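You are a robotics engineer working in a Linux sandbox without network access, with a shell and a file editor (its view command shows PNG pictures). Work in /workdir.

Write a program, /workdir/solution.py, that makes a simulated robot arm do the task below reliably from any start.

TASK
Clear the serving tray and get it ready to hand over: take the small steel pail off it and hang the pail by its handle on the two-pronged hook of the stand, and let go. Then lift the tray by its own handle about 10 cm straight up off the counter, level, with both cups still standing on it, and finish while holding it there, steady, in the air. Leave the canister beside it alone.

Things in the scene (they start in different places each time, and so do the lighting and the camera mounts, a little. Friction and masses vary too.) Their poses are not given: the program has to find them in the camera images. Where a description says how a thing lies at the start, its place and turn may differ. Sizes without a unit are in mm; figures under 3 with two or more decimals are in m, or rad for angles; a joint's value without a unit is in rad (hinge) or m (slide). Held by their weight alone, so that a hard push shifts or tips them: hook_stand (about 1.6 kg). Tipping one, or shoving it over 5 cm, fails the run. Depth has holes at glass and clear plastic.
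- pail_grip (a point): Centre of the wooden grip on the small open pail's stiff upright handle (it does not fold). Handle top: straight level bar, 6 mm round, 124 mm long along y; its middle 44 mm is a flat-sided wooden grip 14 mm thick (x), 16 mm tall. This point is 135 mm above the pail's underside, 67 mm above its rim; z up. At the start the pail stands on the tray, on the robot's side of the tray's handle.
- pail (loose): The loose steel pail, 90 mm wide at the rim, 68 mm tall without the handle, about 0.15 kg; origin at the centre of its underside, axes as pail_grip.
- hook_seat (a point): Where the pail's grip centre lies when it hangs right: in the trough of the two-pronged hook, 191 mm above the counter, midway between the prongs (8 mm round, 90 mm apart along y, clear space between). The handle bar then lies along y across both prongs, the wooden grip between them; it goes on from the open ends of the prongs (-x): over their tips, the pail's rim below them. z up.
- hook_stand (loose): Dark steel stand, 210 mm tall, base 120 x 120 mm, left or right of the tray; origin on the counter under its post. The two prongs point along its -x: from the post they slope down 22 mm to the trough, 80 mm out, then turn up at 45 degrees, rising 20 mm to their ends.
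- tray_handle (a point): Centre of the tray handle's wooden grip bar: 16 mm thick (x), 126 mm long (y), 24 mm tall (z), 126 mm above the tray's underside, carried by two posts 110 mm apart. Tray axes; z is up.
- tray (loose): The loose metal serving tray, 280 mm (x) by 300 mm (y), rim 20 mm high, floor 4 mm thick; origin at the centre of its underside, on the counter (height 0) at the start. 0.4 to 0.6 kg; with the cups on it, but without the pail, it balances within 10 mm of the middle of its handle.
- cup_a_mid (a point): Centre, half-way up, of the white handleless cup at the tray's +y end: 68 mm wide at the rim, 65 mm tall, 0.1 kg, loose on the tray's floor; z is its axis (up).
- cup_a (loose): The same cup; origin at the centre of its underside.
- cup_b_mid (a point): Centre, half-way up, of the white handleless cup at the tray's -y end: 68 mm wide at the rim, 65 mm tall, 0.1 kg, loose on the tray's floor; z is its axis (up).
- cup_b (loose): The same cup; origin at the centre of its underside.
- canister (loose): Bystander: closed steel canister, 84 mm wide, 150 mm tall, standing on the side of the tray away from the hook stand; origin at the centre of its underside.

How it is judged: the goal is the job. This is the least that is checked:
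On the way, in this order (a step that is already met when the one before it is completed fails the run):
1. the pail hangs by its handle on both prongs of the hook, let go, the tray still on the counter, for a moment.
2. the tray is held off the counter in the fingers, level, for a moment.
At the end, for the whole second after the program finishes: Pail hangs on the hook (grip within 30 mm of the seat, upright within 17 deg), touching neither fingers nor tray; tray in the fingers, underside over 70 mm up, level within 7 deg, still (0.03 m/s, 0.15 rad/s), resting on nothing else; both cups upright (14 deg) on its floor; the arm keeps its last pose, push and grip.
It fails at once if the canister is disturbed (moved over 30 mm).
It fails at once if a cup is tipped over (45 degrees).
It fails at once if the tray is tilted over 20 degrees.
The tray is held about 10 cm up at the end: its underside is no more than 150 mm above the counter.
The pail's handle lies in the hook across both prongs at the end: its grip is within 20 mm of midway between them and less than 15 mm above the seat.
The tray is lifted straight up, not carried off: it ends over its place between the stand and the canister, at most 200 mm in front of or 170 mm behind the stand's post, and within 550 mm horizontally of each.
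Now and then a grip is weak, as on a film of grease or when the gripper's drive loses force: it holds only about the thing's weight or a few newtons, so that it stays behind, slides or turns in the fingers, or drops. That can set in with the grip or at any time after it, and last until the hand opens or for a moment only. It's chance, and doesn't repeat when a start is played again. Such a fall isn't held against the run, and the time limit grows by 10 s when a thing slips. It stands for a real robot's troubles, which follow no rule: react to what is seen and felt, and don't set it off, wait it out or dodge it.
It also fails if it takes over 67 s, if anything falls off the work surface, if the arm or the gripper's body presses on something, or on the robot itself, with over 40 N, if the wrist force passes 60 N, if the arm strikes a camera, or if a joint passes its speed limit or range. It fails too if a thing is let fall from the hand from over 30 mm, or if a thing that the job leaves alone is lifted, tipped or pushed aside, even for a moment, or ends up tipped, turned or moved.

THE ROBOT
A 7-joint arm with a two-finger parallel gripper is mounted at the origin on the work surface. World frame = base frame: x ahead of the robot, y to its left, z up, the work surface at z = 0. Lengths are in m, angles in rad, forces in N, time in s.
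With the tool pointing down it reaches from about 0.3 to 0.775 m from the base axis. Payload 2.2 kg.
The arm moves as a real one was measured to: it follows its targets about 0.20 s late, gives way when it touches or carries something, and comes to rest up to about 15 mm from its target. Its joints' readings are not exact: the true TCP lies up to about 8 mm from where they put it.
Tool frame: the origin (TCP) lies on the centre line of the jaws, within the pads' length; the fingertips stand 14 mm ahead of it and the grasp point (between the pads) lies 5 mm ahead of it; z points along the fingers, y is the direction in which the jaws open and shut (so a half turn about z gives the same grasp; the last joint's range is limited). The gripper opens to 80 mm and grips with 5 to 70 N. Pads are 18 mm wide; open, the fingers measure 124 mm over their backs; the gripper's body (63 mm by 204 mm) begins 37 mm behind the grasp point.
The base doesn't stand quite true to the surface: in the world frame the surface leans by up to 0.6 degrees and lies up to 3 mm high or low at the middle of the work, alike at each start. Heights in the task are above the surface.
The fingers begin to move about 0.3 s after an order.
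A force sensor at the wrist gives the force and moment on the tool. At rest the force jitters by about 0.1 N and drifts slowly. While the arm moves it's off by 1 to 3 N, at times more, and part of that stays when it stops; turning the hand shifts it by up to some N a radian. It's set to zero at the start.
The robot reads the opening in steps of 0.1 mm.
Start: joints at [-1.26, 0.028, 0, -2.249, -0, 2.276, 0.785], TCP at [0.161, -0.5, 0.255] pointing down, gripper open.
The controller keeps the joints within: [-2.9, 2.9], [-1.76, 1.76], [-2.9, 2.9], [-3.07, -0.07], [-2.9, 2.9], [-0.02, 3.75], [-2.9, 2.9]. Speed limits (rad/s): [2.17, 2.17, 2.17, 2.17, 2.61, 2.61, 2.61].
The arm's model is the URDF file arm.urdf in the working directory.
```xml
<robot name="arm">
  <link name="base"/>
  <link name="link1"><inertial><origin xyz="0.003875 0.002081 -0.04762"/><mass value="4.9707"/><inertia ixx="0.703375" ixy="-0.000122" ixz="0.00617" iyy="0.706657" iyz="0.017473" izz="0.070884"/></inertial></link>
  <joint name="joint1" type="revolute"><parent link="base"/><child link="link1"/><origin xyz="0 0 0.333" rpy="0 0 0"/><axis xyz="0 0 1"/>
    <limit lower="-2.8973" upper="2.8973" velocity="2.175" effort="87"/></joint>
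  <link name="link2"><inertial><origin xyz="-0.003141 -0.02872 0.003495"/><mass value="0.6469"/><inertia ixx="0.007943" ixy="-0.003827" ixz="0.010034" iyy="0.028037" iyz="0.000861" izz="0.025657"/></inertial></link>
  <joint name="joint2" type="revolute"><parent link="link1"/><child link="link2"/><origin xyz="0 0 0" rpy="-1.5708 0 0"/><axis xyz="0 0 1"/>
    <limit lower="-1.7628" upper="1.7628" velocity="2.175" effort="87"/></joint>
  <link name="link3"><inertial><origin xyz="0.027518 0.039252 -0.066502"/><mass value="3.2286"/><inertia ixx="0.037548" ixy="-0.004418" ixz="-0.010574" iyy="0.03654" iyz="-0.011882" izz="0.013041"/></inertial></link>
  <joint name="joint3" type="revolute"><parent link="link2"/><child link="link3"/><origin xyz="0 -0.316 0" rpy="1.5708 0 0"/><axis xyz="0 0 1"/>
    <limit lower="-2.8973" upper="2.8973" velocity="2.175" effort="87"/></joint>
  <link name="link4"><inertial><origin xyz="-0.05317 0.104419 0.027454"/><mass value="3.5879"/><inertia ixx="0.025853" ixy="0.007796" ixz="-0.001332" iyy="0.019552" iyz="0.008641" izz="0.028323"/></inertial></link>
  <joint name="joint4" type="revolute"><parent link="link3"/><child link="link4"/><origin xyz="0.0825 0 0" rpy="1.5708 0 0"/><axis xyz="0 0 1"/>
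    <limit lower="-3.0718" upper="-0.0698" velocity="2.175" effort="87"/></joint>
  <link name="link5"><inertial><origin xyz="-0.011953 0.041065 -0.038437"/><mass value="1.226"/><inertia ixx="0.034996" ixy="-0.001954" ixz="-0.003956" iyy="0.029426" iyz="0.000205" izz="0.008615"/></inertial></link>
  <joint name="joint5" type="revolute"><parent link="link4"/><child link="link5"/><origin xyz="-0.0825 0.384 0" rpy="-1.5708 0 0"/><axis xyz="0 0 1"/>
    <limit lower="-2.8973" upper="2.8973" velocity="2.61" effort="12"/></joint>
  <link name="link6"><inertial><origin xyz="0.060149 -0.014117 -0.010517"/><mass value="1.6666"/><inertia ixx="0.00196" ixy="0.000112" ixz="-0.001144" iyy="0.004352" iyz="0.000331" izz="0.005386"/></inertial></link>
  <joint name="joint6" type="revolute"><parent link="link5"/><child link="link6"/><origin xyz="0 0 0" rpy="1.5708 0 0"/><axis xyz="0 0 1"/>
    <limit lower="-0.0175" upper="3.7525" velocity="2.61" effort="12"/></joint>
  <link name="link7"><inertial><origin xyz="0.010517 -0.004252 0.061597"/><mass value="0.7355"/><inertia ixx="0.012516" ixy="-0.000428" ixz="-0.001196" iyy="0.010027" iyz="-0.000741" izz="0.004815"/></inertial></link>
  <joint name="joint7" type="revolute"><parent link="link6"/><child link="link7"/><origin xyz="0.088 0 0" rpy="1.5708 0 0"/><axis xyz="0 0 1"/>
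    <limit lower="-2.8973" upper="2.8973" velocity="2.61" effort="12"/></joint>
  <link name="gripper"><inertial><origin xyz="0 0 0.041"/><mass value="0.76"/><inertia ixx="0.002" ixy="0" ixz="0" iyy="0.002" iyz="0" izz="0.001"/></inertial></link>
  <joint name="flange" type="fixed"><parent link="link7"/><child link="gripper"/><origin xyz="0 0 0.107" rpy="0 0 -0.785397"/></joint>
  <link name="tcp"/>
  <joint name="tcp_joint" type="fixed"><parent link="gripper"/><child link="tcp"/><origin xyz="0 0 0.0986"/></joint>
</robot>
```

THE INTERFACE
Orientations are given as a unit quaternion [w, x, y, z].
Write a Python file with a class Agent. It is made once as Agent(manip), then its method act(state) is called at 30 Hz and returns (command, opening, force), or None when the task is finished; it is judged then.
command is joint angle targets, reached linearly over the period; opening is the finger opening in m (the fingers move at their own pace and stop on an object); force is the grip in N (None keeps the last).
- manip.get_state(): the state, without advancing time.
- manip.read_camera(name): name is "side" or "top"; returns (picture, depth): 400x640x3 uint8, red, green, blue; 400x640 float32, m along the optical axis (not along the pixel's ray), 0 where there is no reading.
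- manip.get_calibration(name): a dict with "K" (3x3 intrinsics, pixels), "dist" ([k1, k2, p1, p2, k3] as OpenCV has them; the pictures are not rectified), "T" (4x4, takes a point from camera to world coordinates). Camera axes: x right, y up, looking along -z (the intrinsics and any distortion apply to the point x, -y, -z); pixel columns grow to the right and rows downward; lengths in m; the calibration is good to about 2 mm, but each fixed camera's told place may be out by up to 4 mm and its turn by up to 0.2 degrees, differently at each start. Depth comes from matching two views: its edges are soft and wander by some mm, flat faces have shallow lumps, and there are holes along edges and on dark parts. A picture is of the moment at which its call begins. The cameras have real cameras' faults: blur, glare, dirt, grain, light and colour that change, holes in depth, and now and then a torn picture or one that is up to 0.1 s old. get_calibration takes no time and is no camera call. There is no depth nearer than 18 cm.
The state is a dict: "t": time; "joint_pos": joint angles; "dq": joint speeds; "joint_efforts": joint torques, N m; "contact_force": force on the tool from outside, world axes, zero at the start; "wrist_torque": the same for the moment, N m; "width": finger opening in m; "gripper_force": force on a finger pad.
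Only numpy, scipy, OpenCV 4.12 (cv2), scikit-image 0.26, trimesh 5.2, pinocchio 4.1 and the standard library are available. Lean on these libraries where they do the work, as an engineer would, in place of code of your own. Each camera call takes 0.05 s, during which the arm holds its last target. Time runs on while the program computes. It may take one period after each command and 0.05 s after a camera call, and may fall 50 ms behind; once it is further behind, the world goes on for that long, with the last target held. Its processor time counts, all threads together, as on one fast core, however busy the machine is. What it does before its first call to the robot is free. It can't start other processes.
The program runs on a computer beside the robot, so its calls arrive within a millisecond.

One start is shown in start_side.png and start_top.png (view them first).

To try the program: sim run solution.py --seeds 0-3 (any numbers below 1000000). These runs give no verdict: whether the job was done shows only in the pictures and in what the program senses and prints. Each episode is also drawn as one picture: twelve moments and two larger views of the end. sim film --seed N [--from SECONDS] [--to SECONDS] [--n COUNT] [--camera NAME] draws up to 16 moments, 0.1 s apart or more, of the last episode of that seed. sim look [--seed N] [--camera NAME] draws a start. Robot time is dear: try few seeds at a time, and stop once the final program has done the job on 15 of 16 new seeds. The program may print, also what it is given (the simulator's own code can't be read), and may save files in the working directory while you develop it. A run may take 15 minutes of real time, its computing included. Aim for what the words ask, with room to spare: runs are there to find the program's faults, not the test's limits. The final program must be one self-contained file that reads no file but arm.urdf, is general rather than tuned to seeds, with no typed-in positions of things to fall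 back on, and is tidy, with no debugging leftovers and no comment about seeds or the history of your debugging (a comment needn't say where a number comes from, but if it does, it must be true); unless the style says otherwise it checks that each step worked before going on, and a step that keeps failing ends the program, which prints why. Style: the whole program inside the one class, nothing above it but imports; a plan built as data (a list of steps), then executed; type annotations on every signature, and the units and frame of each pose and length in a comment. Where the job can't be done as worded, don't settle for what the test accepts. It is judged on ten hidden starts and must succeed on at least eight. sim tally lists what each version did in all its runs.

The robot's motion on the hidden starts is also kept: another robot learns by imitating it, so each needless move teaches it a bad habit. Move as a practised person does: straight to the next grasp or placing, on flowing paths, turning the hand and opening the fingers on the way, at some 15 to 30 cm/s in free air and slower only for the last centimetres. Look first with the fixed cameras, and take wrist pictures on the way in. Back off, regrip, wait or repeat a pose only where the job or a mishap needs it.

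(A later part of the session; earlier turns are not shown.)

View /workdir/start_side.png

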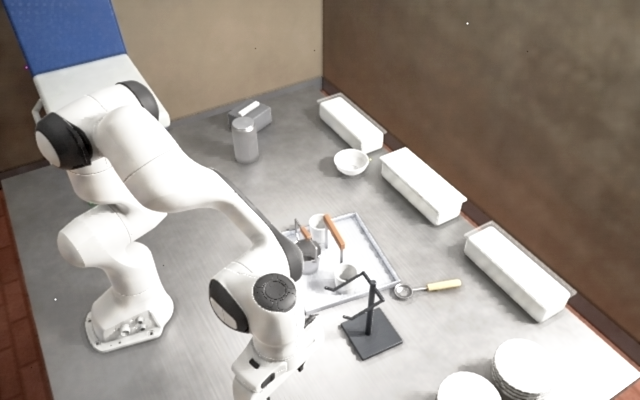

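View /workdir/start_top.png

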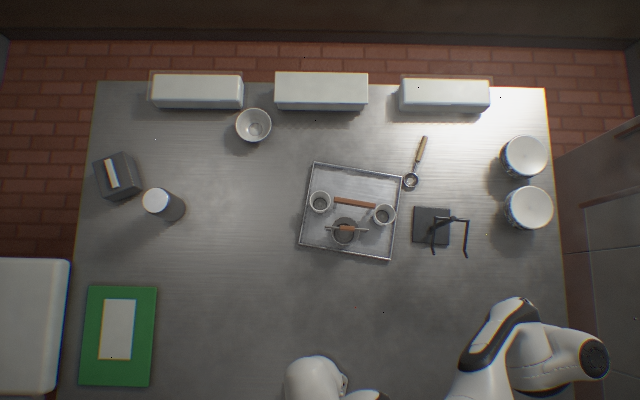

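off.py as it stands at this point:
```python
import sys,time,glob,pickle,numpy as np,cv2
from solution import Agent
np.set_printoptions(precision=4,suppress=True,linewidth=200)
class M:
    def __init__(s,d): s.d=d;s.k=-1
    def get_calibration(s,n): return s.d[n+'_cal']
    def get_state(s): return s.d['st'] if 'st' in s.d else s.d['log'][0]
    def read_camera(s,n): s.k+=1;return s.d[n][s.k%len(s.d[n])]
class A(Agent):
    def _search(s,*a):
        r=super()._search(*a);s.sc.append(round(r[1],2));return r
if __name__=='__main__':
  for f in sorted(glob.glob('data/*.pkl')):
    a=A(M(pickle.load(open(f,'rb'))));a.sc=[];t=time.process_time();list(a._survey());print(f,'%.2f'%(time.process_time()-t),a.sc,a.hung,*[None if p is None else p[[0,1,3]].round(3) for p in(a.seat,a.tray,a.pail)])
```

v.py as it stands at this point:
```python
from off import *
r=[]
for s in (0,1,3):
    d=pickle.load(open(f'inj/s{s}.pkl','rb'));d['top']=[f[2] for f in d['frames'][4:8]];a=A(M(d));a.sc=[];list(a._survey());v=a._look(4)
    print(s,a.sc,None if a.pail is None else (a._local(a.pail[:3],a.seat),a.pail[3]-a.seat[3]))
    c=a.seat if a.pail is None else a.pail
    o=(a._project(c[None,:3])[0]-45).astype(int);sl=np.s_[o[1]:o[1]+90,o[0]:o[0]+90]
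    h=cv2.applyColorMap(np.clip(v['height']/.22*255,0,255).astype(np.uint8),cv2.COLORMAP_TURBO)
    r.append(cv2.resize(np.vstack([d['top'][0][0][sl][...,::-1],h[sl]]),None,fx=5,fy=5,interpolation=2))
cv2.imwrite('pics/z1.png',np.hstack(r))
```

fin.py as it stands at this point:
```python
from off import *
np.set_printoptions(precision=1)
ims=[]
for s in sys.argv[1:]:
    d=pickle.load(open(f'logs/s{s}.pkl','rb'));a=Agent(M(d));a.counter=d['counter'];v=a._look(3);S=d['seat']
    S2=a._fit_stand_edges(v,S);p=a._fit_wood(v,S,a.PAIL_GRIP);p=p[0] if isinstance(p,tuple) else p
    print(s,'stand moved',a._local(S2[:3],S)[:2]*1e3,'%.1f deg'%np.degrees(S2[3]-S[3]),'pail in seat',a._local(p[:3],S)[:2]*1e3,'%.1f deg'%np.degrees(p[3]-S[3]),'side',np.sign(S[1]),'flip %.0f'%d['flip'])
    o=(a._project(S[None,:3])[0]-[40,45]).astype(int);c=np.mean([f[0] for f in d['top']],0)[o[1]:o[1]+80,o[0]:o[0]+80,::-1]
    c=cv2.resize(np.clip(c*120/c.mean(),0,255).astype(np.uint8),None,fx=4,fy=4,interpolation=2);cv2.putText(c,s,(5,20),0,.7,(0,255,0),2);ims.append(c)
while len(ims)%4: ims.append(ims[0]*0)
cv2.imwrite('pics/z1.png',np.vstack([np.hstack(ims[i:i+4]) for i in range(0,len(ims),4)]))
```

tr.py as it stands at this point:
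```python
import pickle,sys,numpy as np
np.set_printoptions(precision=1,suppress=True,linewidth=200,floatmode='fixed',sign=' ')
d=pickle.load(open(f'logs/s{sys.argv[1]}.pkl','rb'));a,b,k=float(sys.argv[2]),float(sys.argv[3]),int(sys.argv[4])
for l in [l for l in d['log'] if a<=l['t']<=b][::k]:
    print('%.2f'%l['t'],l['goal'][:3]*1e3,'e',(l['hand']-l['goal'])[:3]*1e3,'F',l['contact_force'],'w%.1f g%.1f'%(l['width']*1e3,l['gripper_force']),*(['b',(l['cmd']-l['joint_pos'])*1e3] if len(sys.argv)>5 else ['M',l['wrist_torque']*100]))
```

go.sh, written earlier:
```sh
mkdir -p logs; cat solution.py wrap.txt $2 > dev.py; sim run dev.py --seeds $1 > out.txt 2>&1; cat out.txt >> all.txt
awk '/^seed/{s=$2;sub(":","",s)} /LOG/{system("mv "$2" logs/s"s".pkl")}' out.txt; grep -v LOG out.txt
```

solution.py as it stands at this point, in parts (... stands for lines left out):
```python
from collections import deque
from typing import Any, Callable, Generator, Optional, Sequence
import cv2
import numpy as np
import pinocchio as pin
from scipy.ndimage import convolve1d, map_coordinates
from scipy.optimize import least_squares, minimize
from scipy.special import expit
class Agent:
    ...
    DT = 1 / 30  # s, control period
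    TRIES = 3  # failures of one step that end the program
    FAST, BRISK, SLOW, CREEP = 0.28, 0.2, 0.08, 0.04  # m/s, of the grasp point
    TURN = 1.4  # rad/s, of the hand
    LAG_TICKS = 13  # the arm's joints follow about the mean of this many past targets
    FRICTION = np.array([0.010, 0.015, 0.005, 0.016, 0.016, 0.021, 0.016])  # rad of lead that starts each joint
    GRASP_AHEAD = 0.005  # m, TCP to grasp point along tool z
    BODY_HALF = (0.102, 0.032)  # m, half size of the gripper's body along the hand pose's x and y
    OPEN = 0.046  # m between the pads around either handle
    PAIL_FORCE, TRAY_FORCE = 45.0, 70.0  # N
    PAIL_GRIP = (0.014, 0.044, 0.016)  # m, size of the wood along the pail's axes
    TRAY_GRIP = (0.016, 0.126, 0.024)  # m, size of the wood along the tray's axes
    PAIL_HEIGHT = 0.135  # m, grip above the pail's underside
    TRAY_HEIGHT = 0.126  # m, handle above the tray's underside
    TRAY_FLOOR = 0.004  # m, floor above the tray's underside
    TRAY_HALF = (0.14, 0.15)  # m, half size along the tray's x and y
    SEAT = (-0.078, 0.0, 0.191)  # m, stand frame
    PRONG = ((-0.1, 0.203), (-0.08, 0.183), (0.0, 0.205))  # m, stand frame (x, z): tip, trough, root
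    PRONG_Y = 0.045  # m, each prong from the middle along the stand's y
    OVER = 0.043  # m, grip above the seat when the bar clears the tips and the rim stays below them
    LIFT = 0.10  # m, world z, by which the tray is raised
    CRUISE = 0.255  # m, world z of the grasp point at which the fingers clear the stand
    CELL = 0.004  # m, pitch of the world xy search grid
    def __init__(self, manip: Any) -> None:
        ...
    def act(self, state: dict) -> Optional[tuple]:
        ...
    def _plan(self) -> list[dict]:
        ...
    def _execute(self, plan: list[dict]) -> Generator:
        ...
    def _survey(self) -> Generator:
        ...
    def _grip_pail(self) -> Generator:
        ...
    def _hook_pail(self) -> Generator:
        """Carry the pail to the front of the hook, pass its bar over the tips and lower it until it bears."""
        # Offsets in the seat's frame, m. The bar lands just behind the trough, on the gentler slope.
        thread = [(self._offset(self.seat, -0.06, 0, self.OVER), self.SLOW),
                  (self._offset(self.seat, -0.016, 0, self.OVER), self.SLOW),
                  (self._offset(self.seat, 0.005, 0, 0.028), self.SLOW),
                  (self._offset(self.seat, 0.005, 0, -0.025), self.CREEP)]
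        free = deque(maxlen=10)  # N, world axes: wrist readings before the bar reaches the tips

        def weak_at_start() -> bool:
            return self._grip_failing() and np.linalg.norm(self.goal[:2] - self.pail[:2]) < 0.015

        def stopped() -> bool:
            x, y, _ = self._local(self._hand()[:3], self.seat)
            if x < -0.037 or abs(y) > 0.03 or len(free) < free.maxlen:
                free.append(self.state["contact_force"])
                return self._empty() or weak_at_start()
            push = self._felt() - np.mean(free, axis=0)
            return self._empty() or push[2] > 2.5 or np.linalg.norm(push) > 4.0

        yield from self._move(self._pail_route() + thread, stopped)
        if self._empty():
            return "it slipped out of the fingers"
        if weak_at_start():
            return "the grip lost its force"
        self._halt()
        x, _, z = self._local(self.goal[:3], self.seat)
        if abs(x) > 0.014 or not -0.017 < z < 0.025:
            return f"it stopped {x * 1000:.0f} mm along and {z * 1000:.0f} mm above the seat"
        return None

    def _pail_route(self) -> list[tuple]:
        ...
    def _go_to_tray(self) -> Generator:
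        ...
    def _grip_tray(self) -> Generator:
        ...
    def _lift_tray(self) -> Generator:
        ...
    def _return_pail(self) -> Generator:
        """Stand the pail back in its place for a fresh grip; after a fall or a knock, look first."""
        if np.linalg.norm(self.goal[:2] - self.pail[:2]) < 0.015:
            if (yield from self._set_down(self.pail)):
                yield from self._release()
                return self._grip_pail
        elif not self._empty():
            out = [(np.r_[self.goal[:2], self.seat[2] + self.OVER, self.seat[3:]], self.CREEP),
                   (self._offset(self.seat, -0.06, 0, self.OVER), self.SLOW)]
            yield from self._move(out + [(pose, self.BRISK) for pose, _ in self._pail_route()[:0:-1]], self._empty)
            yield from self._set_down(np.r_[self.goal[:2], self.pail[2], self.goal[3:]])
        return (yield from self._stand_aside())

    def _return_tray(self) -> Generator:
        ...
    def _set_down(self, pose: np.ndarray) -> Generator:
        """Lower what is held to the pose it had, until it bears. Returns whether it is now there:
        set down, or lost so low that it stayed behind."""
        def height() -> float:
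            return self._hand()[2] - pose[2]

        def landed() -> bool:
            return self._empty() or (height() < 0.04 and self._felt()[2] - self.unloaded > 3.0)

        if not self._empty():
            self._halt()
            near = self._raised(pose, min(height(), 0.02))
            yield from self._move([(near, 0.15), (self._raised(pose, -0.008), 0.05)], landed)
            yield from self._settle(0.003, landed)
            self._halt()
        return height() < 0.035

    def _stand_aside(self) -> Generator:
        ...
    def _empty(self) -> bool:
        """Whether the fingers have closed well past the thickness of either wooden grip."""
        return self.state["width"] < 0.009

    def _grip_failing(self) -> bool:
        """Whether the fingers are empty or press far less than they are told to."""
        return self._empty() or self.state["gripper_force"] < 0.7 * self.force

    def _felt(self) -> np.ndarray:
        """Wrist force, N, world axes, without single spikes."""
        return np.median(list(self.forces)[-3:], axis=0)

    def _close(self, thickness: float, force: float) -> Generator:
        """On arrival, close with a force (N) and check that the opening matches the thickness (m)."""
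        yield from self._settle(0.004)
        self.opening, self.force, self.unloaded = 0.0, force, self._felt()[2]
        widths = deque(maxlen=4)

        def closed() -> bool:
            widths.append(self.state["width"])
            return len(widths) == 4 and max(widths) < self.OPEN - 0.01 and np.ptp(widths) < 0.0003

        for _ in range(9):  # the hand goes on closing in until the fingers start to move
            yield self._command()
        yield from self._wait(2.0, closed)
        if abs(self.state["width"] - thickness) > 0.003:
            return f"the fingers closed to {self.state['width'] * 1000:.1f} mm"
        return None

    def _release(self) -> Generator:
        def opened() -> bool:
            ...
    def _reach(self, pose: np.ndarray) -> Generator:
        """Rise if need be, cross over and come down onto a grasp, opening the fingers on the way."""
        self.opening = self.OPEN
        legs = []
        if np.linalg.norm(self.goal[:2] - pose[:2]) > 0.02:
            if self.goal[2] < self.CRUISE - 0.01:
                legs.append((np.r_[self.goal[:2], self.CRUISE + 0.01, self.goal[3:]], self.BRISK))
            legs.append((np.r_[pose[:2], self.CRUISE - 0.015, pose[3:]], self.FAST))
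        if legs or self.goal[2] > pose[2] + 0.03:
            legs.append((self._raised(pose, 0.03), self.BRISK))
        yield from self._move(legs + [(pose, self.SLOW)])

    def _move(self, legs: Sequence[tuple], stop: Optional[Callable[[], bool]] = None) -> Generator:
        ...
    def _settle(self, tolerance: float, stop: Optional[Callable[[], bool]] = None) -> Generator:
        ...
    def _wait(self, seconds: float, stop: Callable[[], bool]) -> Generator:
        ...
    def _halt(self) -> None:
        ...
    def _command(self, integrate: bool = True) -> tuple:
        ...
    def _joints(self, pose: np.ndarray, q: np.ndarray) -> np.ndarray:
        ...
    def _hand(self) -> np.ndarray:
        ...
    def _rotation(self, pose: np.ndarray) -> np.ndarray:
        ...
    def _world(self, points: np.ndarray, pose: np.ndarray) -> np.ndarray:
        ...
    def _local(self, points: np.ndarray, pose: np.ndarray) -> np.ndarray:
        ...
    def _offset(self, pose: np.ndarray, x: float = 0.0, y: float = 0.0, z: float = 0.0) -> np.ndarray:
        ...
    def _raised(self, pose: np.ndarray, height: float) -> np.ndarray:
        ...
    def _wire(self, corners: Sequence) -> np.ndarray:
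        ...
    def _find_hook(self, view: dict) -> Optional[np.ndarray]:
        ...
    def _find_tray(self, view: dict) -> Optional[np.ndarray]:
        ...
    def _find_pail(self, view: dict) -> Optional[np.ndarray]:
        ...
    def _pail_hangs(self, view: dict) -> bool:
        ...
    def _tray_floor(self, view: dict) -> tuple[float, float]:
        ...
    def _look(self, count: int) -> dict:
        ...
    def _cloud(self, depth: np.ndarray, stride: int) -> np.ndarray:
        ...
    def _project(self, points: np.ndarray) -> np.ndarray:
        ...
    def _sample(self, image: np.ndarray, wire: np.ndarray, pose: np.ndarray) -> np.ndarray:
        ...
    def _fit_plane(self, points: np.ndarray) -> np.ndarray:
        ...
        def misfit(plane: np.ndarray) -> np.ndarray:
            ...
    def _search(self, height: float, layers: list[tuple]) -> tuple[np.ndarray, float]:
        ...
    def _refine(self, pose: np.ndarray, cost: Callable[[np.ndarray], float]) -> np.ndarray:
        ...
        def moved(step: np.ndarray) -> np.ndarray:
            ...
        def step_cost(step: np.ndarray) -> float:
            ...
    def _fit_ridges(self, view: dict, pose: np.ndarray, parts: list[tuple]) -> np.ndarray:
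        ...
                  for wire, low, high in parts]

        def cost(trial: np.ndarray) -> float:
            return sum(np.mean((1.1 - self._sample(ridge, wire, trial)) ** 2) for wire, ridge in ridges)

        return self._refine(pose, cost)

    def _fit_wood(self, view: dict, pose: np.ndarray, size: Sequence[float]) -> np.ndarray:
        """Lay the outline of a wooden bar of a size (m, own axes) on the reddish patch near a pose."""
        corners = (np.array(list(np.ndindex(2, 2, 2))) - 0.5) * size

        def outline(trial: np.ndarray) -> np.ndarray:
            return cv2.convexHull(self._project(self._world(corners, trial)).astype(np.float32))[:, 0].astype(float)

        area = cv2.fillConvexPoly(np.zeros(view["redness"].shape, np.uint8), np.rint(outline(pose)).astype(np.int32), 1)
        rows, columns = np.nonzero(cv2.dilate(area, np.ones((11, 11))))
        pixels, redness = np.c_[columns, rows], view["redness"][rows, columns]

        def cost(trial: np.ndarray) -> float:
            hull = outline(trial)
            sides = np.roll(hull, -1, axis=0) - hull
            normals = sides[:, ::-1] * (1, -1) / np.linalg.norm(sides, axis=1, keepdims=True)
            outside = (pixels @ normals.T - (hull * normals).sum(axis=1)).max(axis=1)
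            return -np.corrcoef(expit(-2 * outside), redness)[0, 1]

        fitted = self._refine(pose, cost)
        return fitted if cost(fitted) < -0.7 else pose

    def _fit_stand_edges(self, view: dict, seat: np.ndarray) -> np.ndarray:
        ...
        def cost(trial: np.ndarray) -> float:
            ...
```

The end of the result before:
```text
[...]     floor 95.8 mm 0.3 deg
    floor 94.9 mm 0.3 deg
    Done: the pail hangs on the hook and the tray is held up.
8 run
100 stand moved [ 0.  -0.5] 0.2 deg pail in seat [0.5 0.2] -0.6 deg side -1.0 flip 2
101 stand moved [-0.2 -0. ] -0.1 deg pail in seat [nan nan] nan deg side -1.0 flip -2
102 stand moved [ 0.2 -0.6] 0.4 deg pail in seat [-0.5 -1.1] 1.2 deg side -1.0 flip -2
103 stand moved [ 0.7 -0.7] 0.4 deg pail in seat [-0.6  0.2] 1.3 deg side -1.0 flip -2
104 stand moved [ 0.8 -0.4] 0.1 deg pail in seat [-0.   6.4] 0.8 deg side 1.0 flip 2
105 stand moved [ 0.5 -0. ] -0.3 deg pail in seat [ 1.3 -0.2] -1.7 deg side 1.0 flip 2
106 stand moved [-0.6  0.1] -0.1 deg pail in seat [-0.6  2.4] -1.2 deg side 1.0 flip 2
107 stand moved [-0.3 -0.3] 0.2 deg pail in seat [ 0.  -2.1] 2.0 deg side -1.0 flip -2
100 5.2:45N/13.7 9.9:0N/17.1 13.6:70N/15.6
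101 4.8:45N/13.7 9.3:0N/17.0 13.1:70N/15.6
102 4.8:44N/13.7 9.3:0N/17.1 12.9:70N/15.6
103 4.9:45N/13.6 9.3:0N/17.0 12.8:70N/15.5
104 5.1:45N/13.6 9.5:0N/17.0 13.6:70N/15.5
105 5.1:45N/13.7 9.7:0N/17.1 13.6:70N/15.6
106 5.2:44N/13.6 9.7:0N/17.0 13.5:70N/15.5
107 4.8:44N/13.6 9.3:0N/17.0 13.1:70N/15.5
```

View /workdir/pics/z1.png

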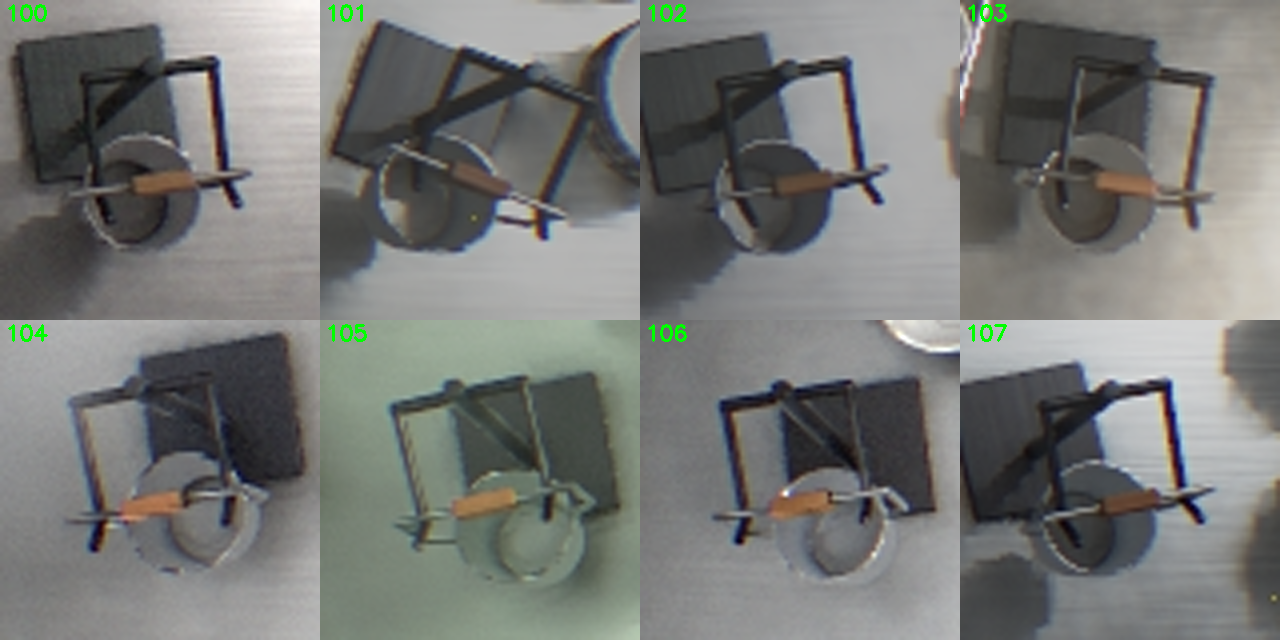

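```bash
cd /workdir; cat > v.py <<'E'
from off import *
R=[]
for s in (101,6):
    d=pickle.load(open(f'logs/s{s}.pkl','rb'));a=A(M(d));a.sc=[];a.counter=d['counter'];S=d['seat'];r=[]
    for n in(3,1,1,1):
        v=a._look(n);a._fit_wood(v,S,a.PAIL_GRIP)
        o=(a._project(S[None,:3])[0]-20).astype(int);x=v['redness'][o[1]:o[1]+40,o[0]:o[0]+40];print(x.min(),x.max())
        r.append(cv2.resize(np.clip(x*500+100,0,255).astype(np.uint8),None,fx=8,fy=8,interpolation=0))
    print(a.sc);R.append(np.hstack(r))
cv2.imwrite('pics/z1.png',np.vstack(R))
E
python v.py
```

View /workdir/pics/z1.png

```text
-0.15954734 0.27848798
-0.16601944 0.2776335
-0.16167186 0.28467923
-0.14979757 0.27507663
['5/5/-0.57', '5/5/-0.56', '5/5/-0.56', '5/5/-0.57']
-0.19690572 0.39771286
-0.25854492 0.45915258
-0.35256413 0.56410253
-0.23649958 0.4702534
['0/1/-0.68', '1/3/-0.59', '1/1/-0.68', '0/0/-0.66']
```

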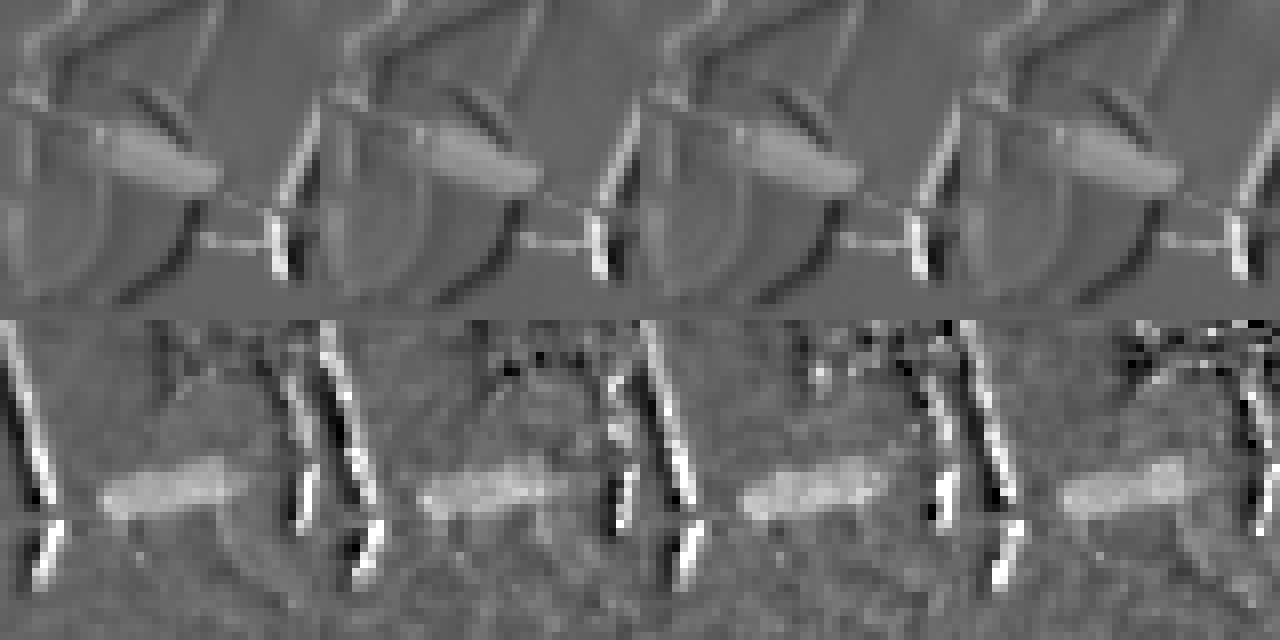

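```bash
cd /workdir; python - <<'E'
s=open('solution.py').read()
s=s.replace("size: Sequence[float]) -> Optional[np.ndarray]:","size: Sequence[float]) -> np.ndarray:").replace("patch near a pose, if any.","patch near a pose.\n        Where the colour is unclear the pose stays as depth gave it.").replace("< -0.6 else None","< -0.7 else pose")
s=s.replace('''            return self._grip_failing() and np.linalg.norm(self.goal[:2] - self.pail[:2]) < 0.015
''','''            return self._grip_failing() and self._over(self.pail)
''').replace("        if np.linalg.norm(self.goal[:2] - self.pail[:2]) < 0.015:","        if self._over(self.pail):").replace("if np.linalg.norm(self.goal[:2] - pose[:2]) > 0.02:","if not self._over(pose):")
s=s.replace('''    def _felt(self)''','''    def _over(self, pose: np.ndarray) -> bool:
        """Whether the hand's goal is straight above a pose, to within 0.02 m in world xy."""
        return np.linalg.norm(self.goal[:2] - pose[:2]) < 0.02

    def _felt(self)''')
open('solution.py','w').write(s)
E
cat > inj.txt <<'E'

Logged=Agent
class Agent(Logged):
    fired=None;f2=None
    def act(s,st):
        k=int(s.camera['T'][0,3]*1e6);held=s.pail is not None and s.opening==0 and st['gripper_force']>15
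        if k==283569:
            if held and s.fired is None and s.goal[2]>s.pail[2]+.03: s.fired=st['t'];print('INJECT weak pail')
            if held and s.hung and s.f2 is None and s.goal[2]>s.tray[2]+.06: s.f2=st['t'];print('INJECT weak tray')
            if any(f and st['t']<f+.5 for f in(s.fired,s.f2)): st=dict(st,gripper_force=15.)
            return super().act(st)
        if held and s.fired is None and abs(s._local(s.goal[:3],s.seat)[1])<.24: s.fired=st['t'];print('INJECT drop',st['t'])
        if s.fired and s.fired+.45<st['t']<s.fired+.5: st=dict(st,width=.005)
        r=super().act(st)
        if r and s.fired and st['t']<s.fired+.5: r=(r[0],.016,r[2])
        return r
E
bash go.sh 1,3,4 inj.txt; python fin.py 1 3 4; python tr.py 1 5.6 8 3
```

```text
seed 1: ran (23.91 s, 0.71 s of it while the program computed)
  peaks (forces smoothed over 0.04 s; joint_speed as a share of its limit): {'wrist_N': 20.54, 'joint_speed': 0.3}
  printed:
    closed 5.2 [-0.3 -0.8  0.6 -0.9  1.6  2.5] w 13.7 g 44.6
    INJECT weak pail
    5.7 s: could not hook the pail on: the grip lost its force
    halt 5.7 [-59.2 327.5 -43.1]
    halt 6.1 [-65.4 326.9 -54.9]
    closed 7.8 [-0.7  0.1  0.3  0.6 -5.9  0.4] w 13.7 g 45.0
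    halt 11.8 [ 5.3 -0.6 -0.4]
    closed 16.1 [ 0.9 -0.4  2.9 -1.  -1.6  3.5] w 15.6 g 69.7
    INJECT weak tray
    16.9 s: could not lift and hold the tray: the grip lost its force
    halt 16.9 [ 29.  338.1 -30.2]
    halt 18.5 [ 24.2 336.8 -67.8]
    closed 20.1 [ 0.2 -0.1  0.7 -0.4 -2.2 -0.9] w 15.5 g 70.0
    floor 99.8 mm 0.5 deg
    floor 100.2 mm 0.7 deg
    Done: the pail hangs on the hook and the tray is held up.
seed 3: ran (13.16 s, 2.61 s of it while the program computed)
  peaks (forces smoothed over 0.04 s; joint_speed as a share of its limit): {'wrist_N': 2.57, 'joint_speed': 0.35}
  printed:
    closed 4.8 [-0.7 -0.5  1.  -3.3  1.1  2.2] w 13.8 g 44.4
    INJECT drop 6.5083
    7.0 s: could not hook the pail on: it slipped out of the fingers
    9.2 s: could not find the things: no standing pail is in sight
    9.2 s: could not find the things: no standing pail is in sight
    9.2 s: could not find the things: no standing pail is in sight
    Giving up: 'find the things' failed 3 times, last because no standing pail is in sight.
seed 4: ran (13.13 s, 2.65 s of it while the program computed)
  peaks (forces smoothed over 0.04 s; joint_speed as a share of its limit): {'wrist_N': 3.05, 'joint_speed': 0.45}
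  printed:
    closed 5.0 [-0.2 -0.6  0.6 -0.6  2.2  2. ] w 13.7 g 44.9
    INJECT drop 6.35
    6.8 s: could not hook the pail on: it slipped out of the fingers
    9.2 s: could not find the things: no standing pail is in sight
    9.2 s: could not find the things: no standing pail is in sight
    9.2 s: could not find the things: no standing pail is in sight
    Giving up: 'find the things' failed 3 times, last because no standing pail is in sight.
seed 1 drawn, picture: /workdir/pics/film_61_1.png
seed 3 drawn, picture: /workdir/pics/film_61_3.png
seed 4 drawn, picture: /workdir/pics/film_61_4.png
3 run
1 stand moved [ 0.6 -0.4] -0.1 deg pail in seat [-3.6  1.9] 1.5 deg side -1.0 flip -2
3 stand moved [ 0.2 -0.2] -0.2 deg pail in seat [0. 0.] 0.0 deg side 1.0 flip 2
4 stand moved [-0.2 -0.1] 0.1 deg pail in seat [ 29.1 -70.4] 83.8 deg side -1.0 flip -2
5.61 [ 486.4   39.2  164.2] e [  1.7   1.1 -24.2] F [-0.9  0.1 -2.5] w13.7 g44.6 M [ 0.4  0.0 -0.4]
5.71 [ 489.2   40.5  145.3] e [ 0.9  0.1  3.8] F [-1.0 -0.4 -3.6] w13.7 g15.0 M [ 1.0 -2.0  0.5]
5.81 [ 488.4   40.2  144.5] e [  3.7   0.4  15.4] F [ 0.1 -0.5  1.8] w13.7 g15.0 M [  2.8 -22.1  -3.5]
5.91 [ 487.3   39.6  142.1] e [  1.4   0.7  12.5] F [-0.7  0.6 -0.0] w13.7 g15.0 M [  3.4 -10.4  -0.7]
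6.01 [ 486.5   39.3  138.1] e [-4.5  0.6  1.0] F [-1.5 -0.4 -1.6] w13.7 g15.0 M [ 4.9 -1.7  0.4]
6.11 [ 483.3   40.0  133.6] e [ 0.9  0.0  0.1] F [-0.4  0.3 -0.0] w13.7 g15.0 M [ 4.2  0.4  0.8]
6.21 [ 483.3   40.0  133.6] e [ 1.3 -0.1  0.1] F [-0.3 -0.1  0.4] w13.7 g44.8 M [  1.5 -10.3  -1.5]
6.31 [ 483.3   40.0  133.6] e [ 1.3 -0.1  0.1] F [-0.4 -0.1  0.4] w13.7 g44.8 M [ 3.8 -4.8 -0.7]
6.41 [ 483.3   40.0  133.6] e [ 1.3 -0.1  0.1] F [-0.7 -0.4  0.0] w14.8 g0.0 M [-0.7 -2.4 -2.0]
6.51 [ 483.3   40.0  133.6] e [ 1.0 -0.1 -0.1] F [-0.5 -0.3 -0.1] w22.9 g0.0 M [ 2.6 -3.3  0.6]
6.61 [ 483.4   39.9  133.7] e [ 0.7 -0.1 -0.2] F [-0.6 -0.2 -0.2] w32.7 g0.0 M [-0.2 -1.4 -0.6]
6.71 [ 484.2   39.7  133.8] e [-0.1  0.1 -0.4] F [-0.7 -0.3  0.1] w42.4 g0.0 M [ 0.4 -2.3 -0.9]
6.81 [ 485.3   39.4  134.0] e [-1.2  0.4 -0.6] F [-0.5 -0.1 -0.1] w45.6 g0.0 M [ 1.4 -2.2 -0.3]
6.91 [ 486.1   39.2  134.1] e [-2.0  0.5 -0.7] F [-0.7 -0.2 -0.1] w45.9 g0.0 M [ 1.1 -3.0 -3.6]
7.01 [ 486.4   39.2  134.1] e [-2.2  0.2 -0.7] F [-0.6 -0.4 -0.1] w45.9 g0.0 M [ 0.3 -0.8 -0.6]
7.11 [ 486.4   39.2  134.1] e [-2.1  0.0 -0.7] F [-0.5 -0.2  0.1] w46.1 g0.0 M [ 0.2 -1.9 -0.5]
7.21 [ 486.4   39.2  134.1] e [-2.1  0.0 -0.7] F [-0.6 -0.4 -0.0] w46.1 g0.0 M [ 0.9 -2.3 -1.5]
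7.31 [ 486.4   39.2  134.1] e [-1.9  0.1 -0.5] F [-0.7 -0.3  0.1] w46.1 g0.0 M [-0.2 -2.4  0.6]
7.41 [ 486.4   39.2  134.1] e [-1.3  0.1 -0.1] F [-0.7 -0.6  0.1] w42.6 g0.0 M [-1.4 -2.1 -0.9]
7.51 [ 486.4   39.2  134.1] e [-0.7  0.1  0.3] F [-0.8 -0.4  0.2] w33.5 g0.0 M [ 1.0 -2.1 -1.2]
7.61 [ 486.4   39.2  134.1] e [-0.7  0.1  0.3] F [-0.8 -0.2 -0.0] w23.7 g0.0 M [-0.3 -1.8 -0.0]
7.71 [ 486.4   39.2  134.1] e [-0.7  0.1  0.3] F [-1.1 -0.3  0.0] w13.8 g21.4 M [-1.3  1.8 -7.7]
7.81 [ 486.4   39.2  134.2] e [-0.7  0.1  0.2] F [-0.7 -0.2  0.1] w13.7 g45.0 M [-0.7 -5.8  0.6]
7.91 [ 486.4   39.2  135.3] e [-0.7  0.1 -0.9] F [-0.8 -0.3  0.3] w13.7 g45.0 M [ 1.6 -2.8 -0.3]
```

```bash
cd /workdir; cp logs/s3.pkl inj/t3.pkl; cp logs/s4.pkl inj/t4.pkl; python tr.py 1 16.6 18.8 2; cat > v.py <<'E'
from off import *
r=[]
for s in ('t3','t4','s0'):
    d=pickle.load(open(f'inj/{s}.pkl','rb'));d['top']=[f[2] for f in d['frames'][4:8]];a=A(M(d));a.sc=[];list(a._survey());v=a._look(4);print(a.sc)
    c=(a.seat*.6+a.tray*.4)
    o=(a._project(c[None,:3])[0]-[70,50]).astype(int);sl=np.s_[o[1]:o[1]+140,o[0]:o[0]+140]
    h=cv2.applyColorMap(np.clip(v['height']/.15*255,0,255).astype(np.uint8),cv2.COLORMAP_TURBO)
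    r.append(cv2.resize(np.vstack([d['top'][0][0][sl][...,::-1],h[sl]]),None,fx=4,fy=4,interpolation=2))
cv2.imwrite('pics/z1.png',np.hstack(r))
E
python v.py
```

View /workdir/pics/z1.png

```text
16.62 [ 574.3   51.5  149.7] e [  0.9  -0.2 -26.6] F [-0.2 -0.5 -7.8] w15.6 g69.7 M [ -1.2 -23.7  -1.3]
16.69 [ 574.3   51.5  158.7] e [  0.2   0.1 -33.6] F [-0.4 -0.5 -8.9] w15.6 g69.6 M [ 9.2 -1.6 -0.8]
16.76 [ 574.3   51.5  168.0] e [ -0.1   0.6 -37.8] F [-1.2 -0.2 -9.3] w15.6 g69.6 M [ 5.7  7.5  0.2]
16.82 [ 574.3   51.5  177.4] e [  0.7   0.9 -38.1] F [ -0.8   0.4 -10.0] w15.6 g69.6 M [ 7.0  3.5 -1.0]
16.89 [ 574.3   51.5  186.7] e [  2.4   1.0 -35.2] F [ 0.4 -0.2 -8.0] w15.6 g69.6 M [ 8.2 -5.9 -1.6]
16.96 [ 577.4   52.4  157.8] e [ 0.7 -0.1  7.2] F [ 0.6 -0.4 -5.6] w15.6 g15.0 M [  7.1 -17.5  -0.4]
17.02 [ 577.1   52.3  156.3] e [ 1.3 -0.5 20.3] F [-1.1 -0.5 -0.4] w15.6 g15.0 M [ 0.2 31.9 -1.9]
17.09 [ 576.5   52.1  153.2] e [ 1.5 -0.4 24.5] F [ 1.2 -0.3 -1.4] w15.6 g15.0 M [  2.9 -40.6   0.4]
17.16 [ 575.7   51.9  148.8] e [-1.1 -0.5 17.6] F [ 1.1  0.8 -3.4] w15.6 g15.0 M [ 11.1 -31.1   1.0]
17.23 [ 575.0   51.7  143.9] e [-5.9 -0.6  3.9] F [-0.6 -0.2 -9.4] w15.6 g15.0 M [  0.7 -14.2   7.0]
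17.29 [ 574.6   51.6  139.3] e [-10.1  -0.9  -9.9] F [ -1.8  -1.1 -11.6] w15.6 g15.0 M [  0.3  14.0   4.5]
17.36 [ 574.4   51.5  135.4] e [ -8.9  -0.5 -13.5] F [-1.8 -1.2 -6.0] w15.6 g15.0 M [ -2.9 -47.0   1.4]
17.43 [ 574.3   51.5  132.0] e [-4.8 -0.1 -7.5] F [-2.5 -0.7 -9.0] w15.6 g69.7 M [ 5.4 45.5 -0.6]
17.49 [ 574.3   51.5  128.6] e [-0.7  0.2  0.3] F [ 0.4 -0.5 -7.6] w15.6 g69.8 M [  9.4 -18.9   2.0]
17.56 [ 574.3   51.5  125.3] e [ 2.7  0.4  7.7] F [ 1.0  0.2 -6.5] w15.6 g69.8 M [  7.6 -35.6  -0.4]
17.62 [ 574.3   51.5  122.2] e [  3.6   0.3  12.2] F [ 0.1 -0.1 -6.0] w15.6 g69.8 M [  7.9 -23.0   0.3]
17.69 [ 574.3   51.5  119.4] e [ 2.2 -0.0 12.8] F [ 0.5  0.3 -6.1] w15.6 g69.8 M [  6.8 -26.7  -0.1]
17.76 [ 574.3   51.5  117.4] e [-0.6 -0.4 10.3] F [-0.5 -0.2 -6.5] w15.6 g69.8 M [ 5.0 -5.5 -0.3]
17.82 [ 574.3   51.5  116.3] e [-3.4 -0.6  5.4] F [-3.3 -2.0 -5.5] w15.6 g70.0 M [-48.8  14.3   2.2]
17.89 [ 574.3   51.5  115.8] e [-2.7 -0.6  5.0] F [-1.4 -0.1 -1.2] w15.5 g69.6 M [-10.6  46.1  -2.2]
17.96 [ 574.3   51.5  115.6] e [-2.1 -0.6  5.2] F [-1.1 -0.2 -2.8] w15.5 g69.5 M [-12.7  41.1  -2.6]
18.02 [ 574.3   51.5  115.6] e [-2.0 -0.6  5.2] F [-1.0 -0.4 -3.0] w15.5 g69.5 M [-12.7  40.3  -1.6]
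18.09 [ 574.3   51.5  115.6] e [-2.1 -0.6  5.1] F [-1.2 -0.6 -2.3] w15.5 g69.5 M [-14.3  46.9  -3.0]
18.16 [ 574.3   51.5  115.6] e [-2.1 -0.6  5.1] F [-1.8 -0.6 -1.2] w15.5 g69.5 M [-14.6  58.0  -2.0]
18.23 [ 574.3   51.5  115.6] e [-2.1 -0.6  5.1] F [-2.0 -0.5 -0.2] w15.5 g69.5 M [-16.1  61.3  -1.0]
18.29 [ 574.3   51.5  115.6] e [-2.1 -0.6  5.1] F [-2.1 -0.6  0.4] w15.5 g69.5 M [-15.4  64.3  -3.5]
18.36 [ 574.3   51.5  115.6] e [-1.9 -0.5  5.1] F [-2.3 -0.6  1.2] w15.5 g69.5 M [-16.9  72.0  -3.3]
18.43 [ 574.3   51.5  115.6] e [-1.7 -0.5  5.1] F [-2.5 -0.6  2.2] w15.5 g69.5 M [-18.6  81.3  -2.4]
18.49 [ 572.8   51.1  120.7] e [ 0.1  0.0 -0.0] F [-2.7 -0.6  2.8] w15.5 g69.5 M [-17.4  87.9  -3.2]
18.56 [ 572.8   51.1  120.7] e [ 0.1  0.0  0.0] F [-2.3 -0.6  2.3] w15.5 g69.5 M [-13.7  79.3  -2.5]
18.62 [ 572.8   51.1  120.7] e [ 0.1  0.0  0.0] F [-2.0 -0.6  1.3] w15.5 g69.5 M [-13.1  75.0  -2.4]
18.69 [ 572.8   51.1  120.7] e [ 0.1  0.0  0.0] F [-1.8 -0.5  1.2] w15.5 g69.5 M [-13.3  74.5  -2.5]
18.76 [ 572.8   51.1  120.7] e [ 0.1  0.0  0.0] F [-2.0 -0.6  1.3] w15.5 g69.5 M [-14.0  74.6  -2.3]
[0.99, '0/1/0.06', '1/0/-0.43', 1.0, '2/2/-0.94', 0.4]
[0.97, '2/2/0.05', '2/0/-0.42', 1.0, '1/1/-0.95', 0.42]
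[0.96, '2/3/0.06', '2/1/-0.33', 1.0, '6/1/-0.92', 0.46]
```

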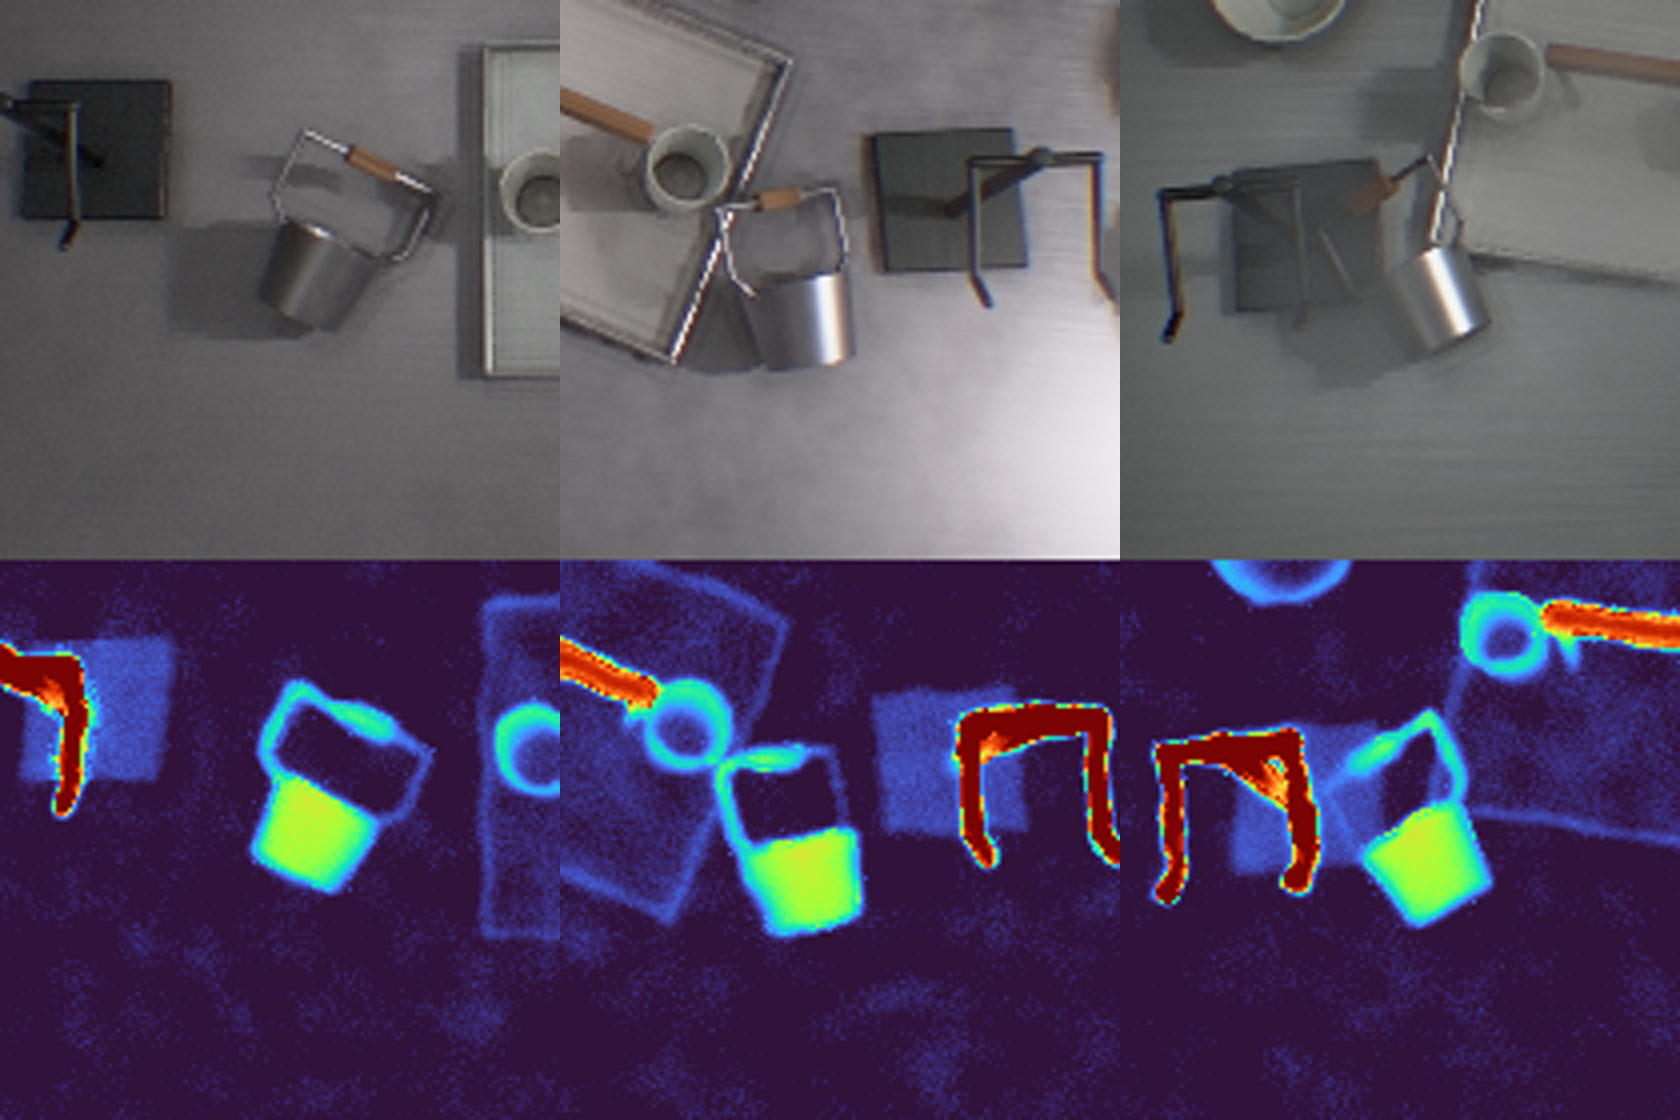

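```bash
cd /workdir; python - <<'E'
s=open('solution.py').read()
s=s.replace('''            self._halt()
            near = self._raised(pose, min(height(), 0.02))
''','''            near = self._raised(pose, min(self.goal[2] - pose[2], 0.02))
''')
s=s.replace("# the hand goes on closing in until the fingers start to move","# the arm goes on settling until the fingers start to move")
open('solution.py','w').write(s)
E
bash go.sh 1 inj.txt; python tr.py 1 17.4 19.6 3; python - <<'E'
import ast
t=ast.parse(open('/workdir/solution.py').read())
print([type(n).__name__ for n in t.body],[f.name for f in ast.walk(t) if isinstance(f,ast.FunctionDef) and (f.returns is None or any(a.annotation is None and a.arg!='self' for a in f.args.args))])
E
```

```text
seed 1: ran (24.75 s, 0.68 s of it while the program computed)
  peaks (forces smoothed over 0.04 s; joint_speed as a share of its limit): {'wrist_N': 13.27, 'joint_speed': 0.3}
  printed:
    closed 5.2 [-0.3 -0.8  0.6 -0.9  1.6  2.5] w 13.7 g 44.6
    INJECT weak pail
    5.7 s: could not hook the pail on: the grip lost its force
    halt 6.9 [-61.6 326.  -54.1]
    closed 8.6 [ 0.8 -0.1  0.4  0.1 -4.7  0.2] w 13.7 g 45.0
    halt 12.6 [ 5.3 -0.7 -0.2]
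    closed 16.9 [ 0.9 -0.4  2.9 -1.  -1.6  3.4] w 15.6 g 69.7
    INJECT weak tray
    17.7 s: could not lift and hold the tray: the grip lost its force
    halt 19.3 [ 24.9 337.2 -66.2]
    closed 21.0 [ 1.   0.   1.3 -0.7  0.4 -0.3] w 15.5 g 70.0
    floor 99.4 mm 0.7 deg
    floor 99.5 mm 0.4 deg
    Done: the pail hangs on the hook and the tray is held up.
seed 1 drawn, picture: /workdir/pics/film_62_1.png
1 run
17.40 [ 574.3   51.5  149.7] e [  0.9  -0.2 -26.6] F [-0.1 -0.8 -7.9] w15.6 g69.7 M [  1.7 -26.1  -2.6]
17.50 [ 574.3   51.5  163.4] e [ -0.1   0.4 -36.2] F [-0.6 -0.2 -9.7] w15.6 g69.6 M [ 7.4  1.1  0.3]
17.60 [ 574.3   51.5  177.4] e [  0.7   0.9 -38.1] F [-1.3 -0.1 -9.0] w15.6 g69.6 M [ 8.9  1.7  0.7]
17.70 [ 574.3   51.5  186.6] e [  3.2   0.9 -28.3] F [ 0.5  1.1 -8.2] w15.6 g15.0 M [ 7.7 -9.8 -1.4]
17.80 [ 574.3   51.5  184.6] e [ 4.0  0.3 -7.5] F [ 0.1 -0.3 -4.2] w15.6 g15.0 M [  5.4 -11.3   0.1]
17.90 [ 574.3   51.5  178.0] e [ 2.0 -0.5  5.2] F [ 0.9 -0.0 -3.4] w15.6 g15.0 M [  3.9 -34.0  -0.6]
18.00 [ 574.3   51.5  166.4] e [-4.6 -1.1  7.5] F [-0.5 -0.4 -6.3] w15.6 g15.0 M [  4.4 -10.2  -1.0]
18.10 [ 574.3   51.5  153.5] e [-10.6  -1.1   7.3] F [-1.5 -0.4 -8.6] w15.6 g15.0 M [ 6.0 26.1 -0.6]
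18.20 [ 574.3   51.5  143.4] e [-9.1 -0.5  9.0] F [-0.4 -0.2 -8.2] w15.6 g69.6 M [ 7.4 -2.9 -1.5]
18.30 [ 574.3   51.5  136.5] e [-4.8 -0.1 12.1] F [ 0.3  0.2 -7.6] w15.6 g69.7 M [  8.6 -25.0  -2.1]
18.40 [ 574.3   51.5  131.3] e [-2.8 -0.4 14.1] F [ 0.6 -0.5 -6.8] w15.6 g69.6 M [  7.7 -20.9   0.4]
18.50 [ 574.3   51.5  126.3] e [-3.3 -0.8 13.1] F [-0.9 -0.3 -6.3] w15.6 g69.6 M [ 3.6 -5.3 -2.0]
18.60 [ 574.3   51.5  121.6] e [-3.8 -0.8  9.4] F [-1.0 -0.3 -7.3] w15.6 g69.6 M [ 5.7 -1.3 -0.5]
18.70 [ 574.3   51.5  118.0] e [-3.3 -0.6  4.8] F [-3.0 -1.4 -3.7] w15.6 g69.9 M [ -7.5 -13.5  -2.6]
18.80 [ 574.3   51.5  116.1] e [-1.2 -0.2  6.3] F [-0.7 -0.4 -3.4] w15.6 g69.5 M [ 15.7  64.2   0.4]
18.90 [ 574.3   51.5  115.7] e [-0.9 -0.1  6.8] F [-1.4 -0.4 -1.5] w15.6 g69.5 M [17.5 79.8 -2.9]
19.00 [ 574.3   51.5  115.6] e [-0.9 -0.1  6.8] F [-1.6 -0.4 -1.2] w15.6 g69.5 M [ 15.6  85.7   0.3]
19.10 [ 574.3   51.5  115.6] e [-0.9 -0.1  6.7] F [-1.9 -0.3  0.5] w15.6 g69.4 M [16.3 91.5 -0.3]
19.20 [ 574.3   51.5  115.6] e [-1.0 -0.1  6.7] F [-2.3 -0.5  2.1] w15.6 g69.4 M [  14.5  100.1    0.3]
19.30 [ 573.4   51.4  122.3] e [ 0.0  0.0  0.0] F [-3.0 -0.6  3.6] w15.6 g69.4 M [ 12.2 115.7  -0.0]
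19.40 [ 573.4   51.4  122.3] e [ 0.1  0.0  0.1] F [-2.2 -0.7  1.3] w15.6 g69.4 M [ 11.7 101.4  -1.1]
19.50 [ 573.4   51.4  122.3] e [ 0.2  0.0  0.1] F [-1.1 -0.4 -1.8] w15.6 g69.5 M [ 15.3  72.5   0.2]
19.60 [ 573.4   51.4  122.3] e [ 0.2  0.0  0.1] F [-1.0 -0.4 -1.9] w15.6 g69.5 M [17.6 71.7 -2.1]
['ImportFrom', 'ImportFrom', 'Import', 'Import', 'Import', 'ImportFrom', 'ImportFrom', 'ImportFrom', 'ClassDef'] []
```

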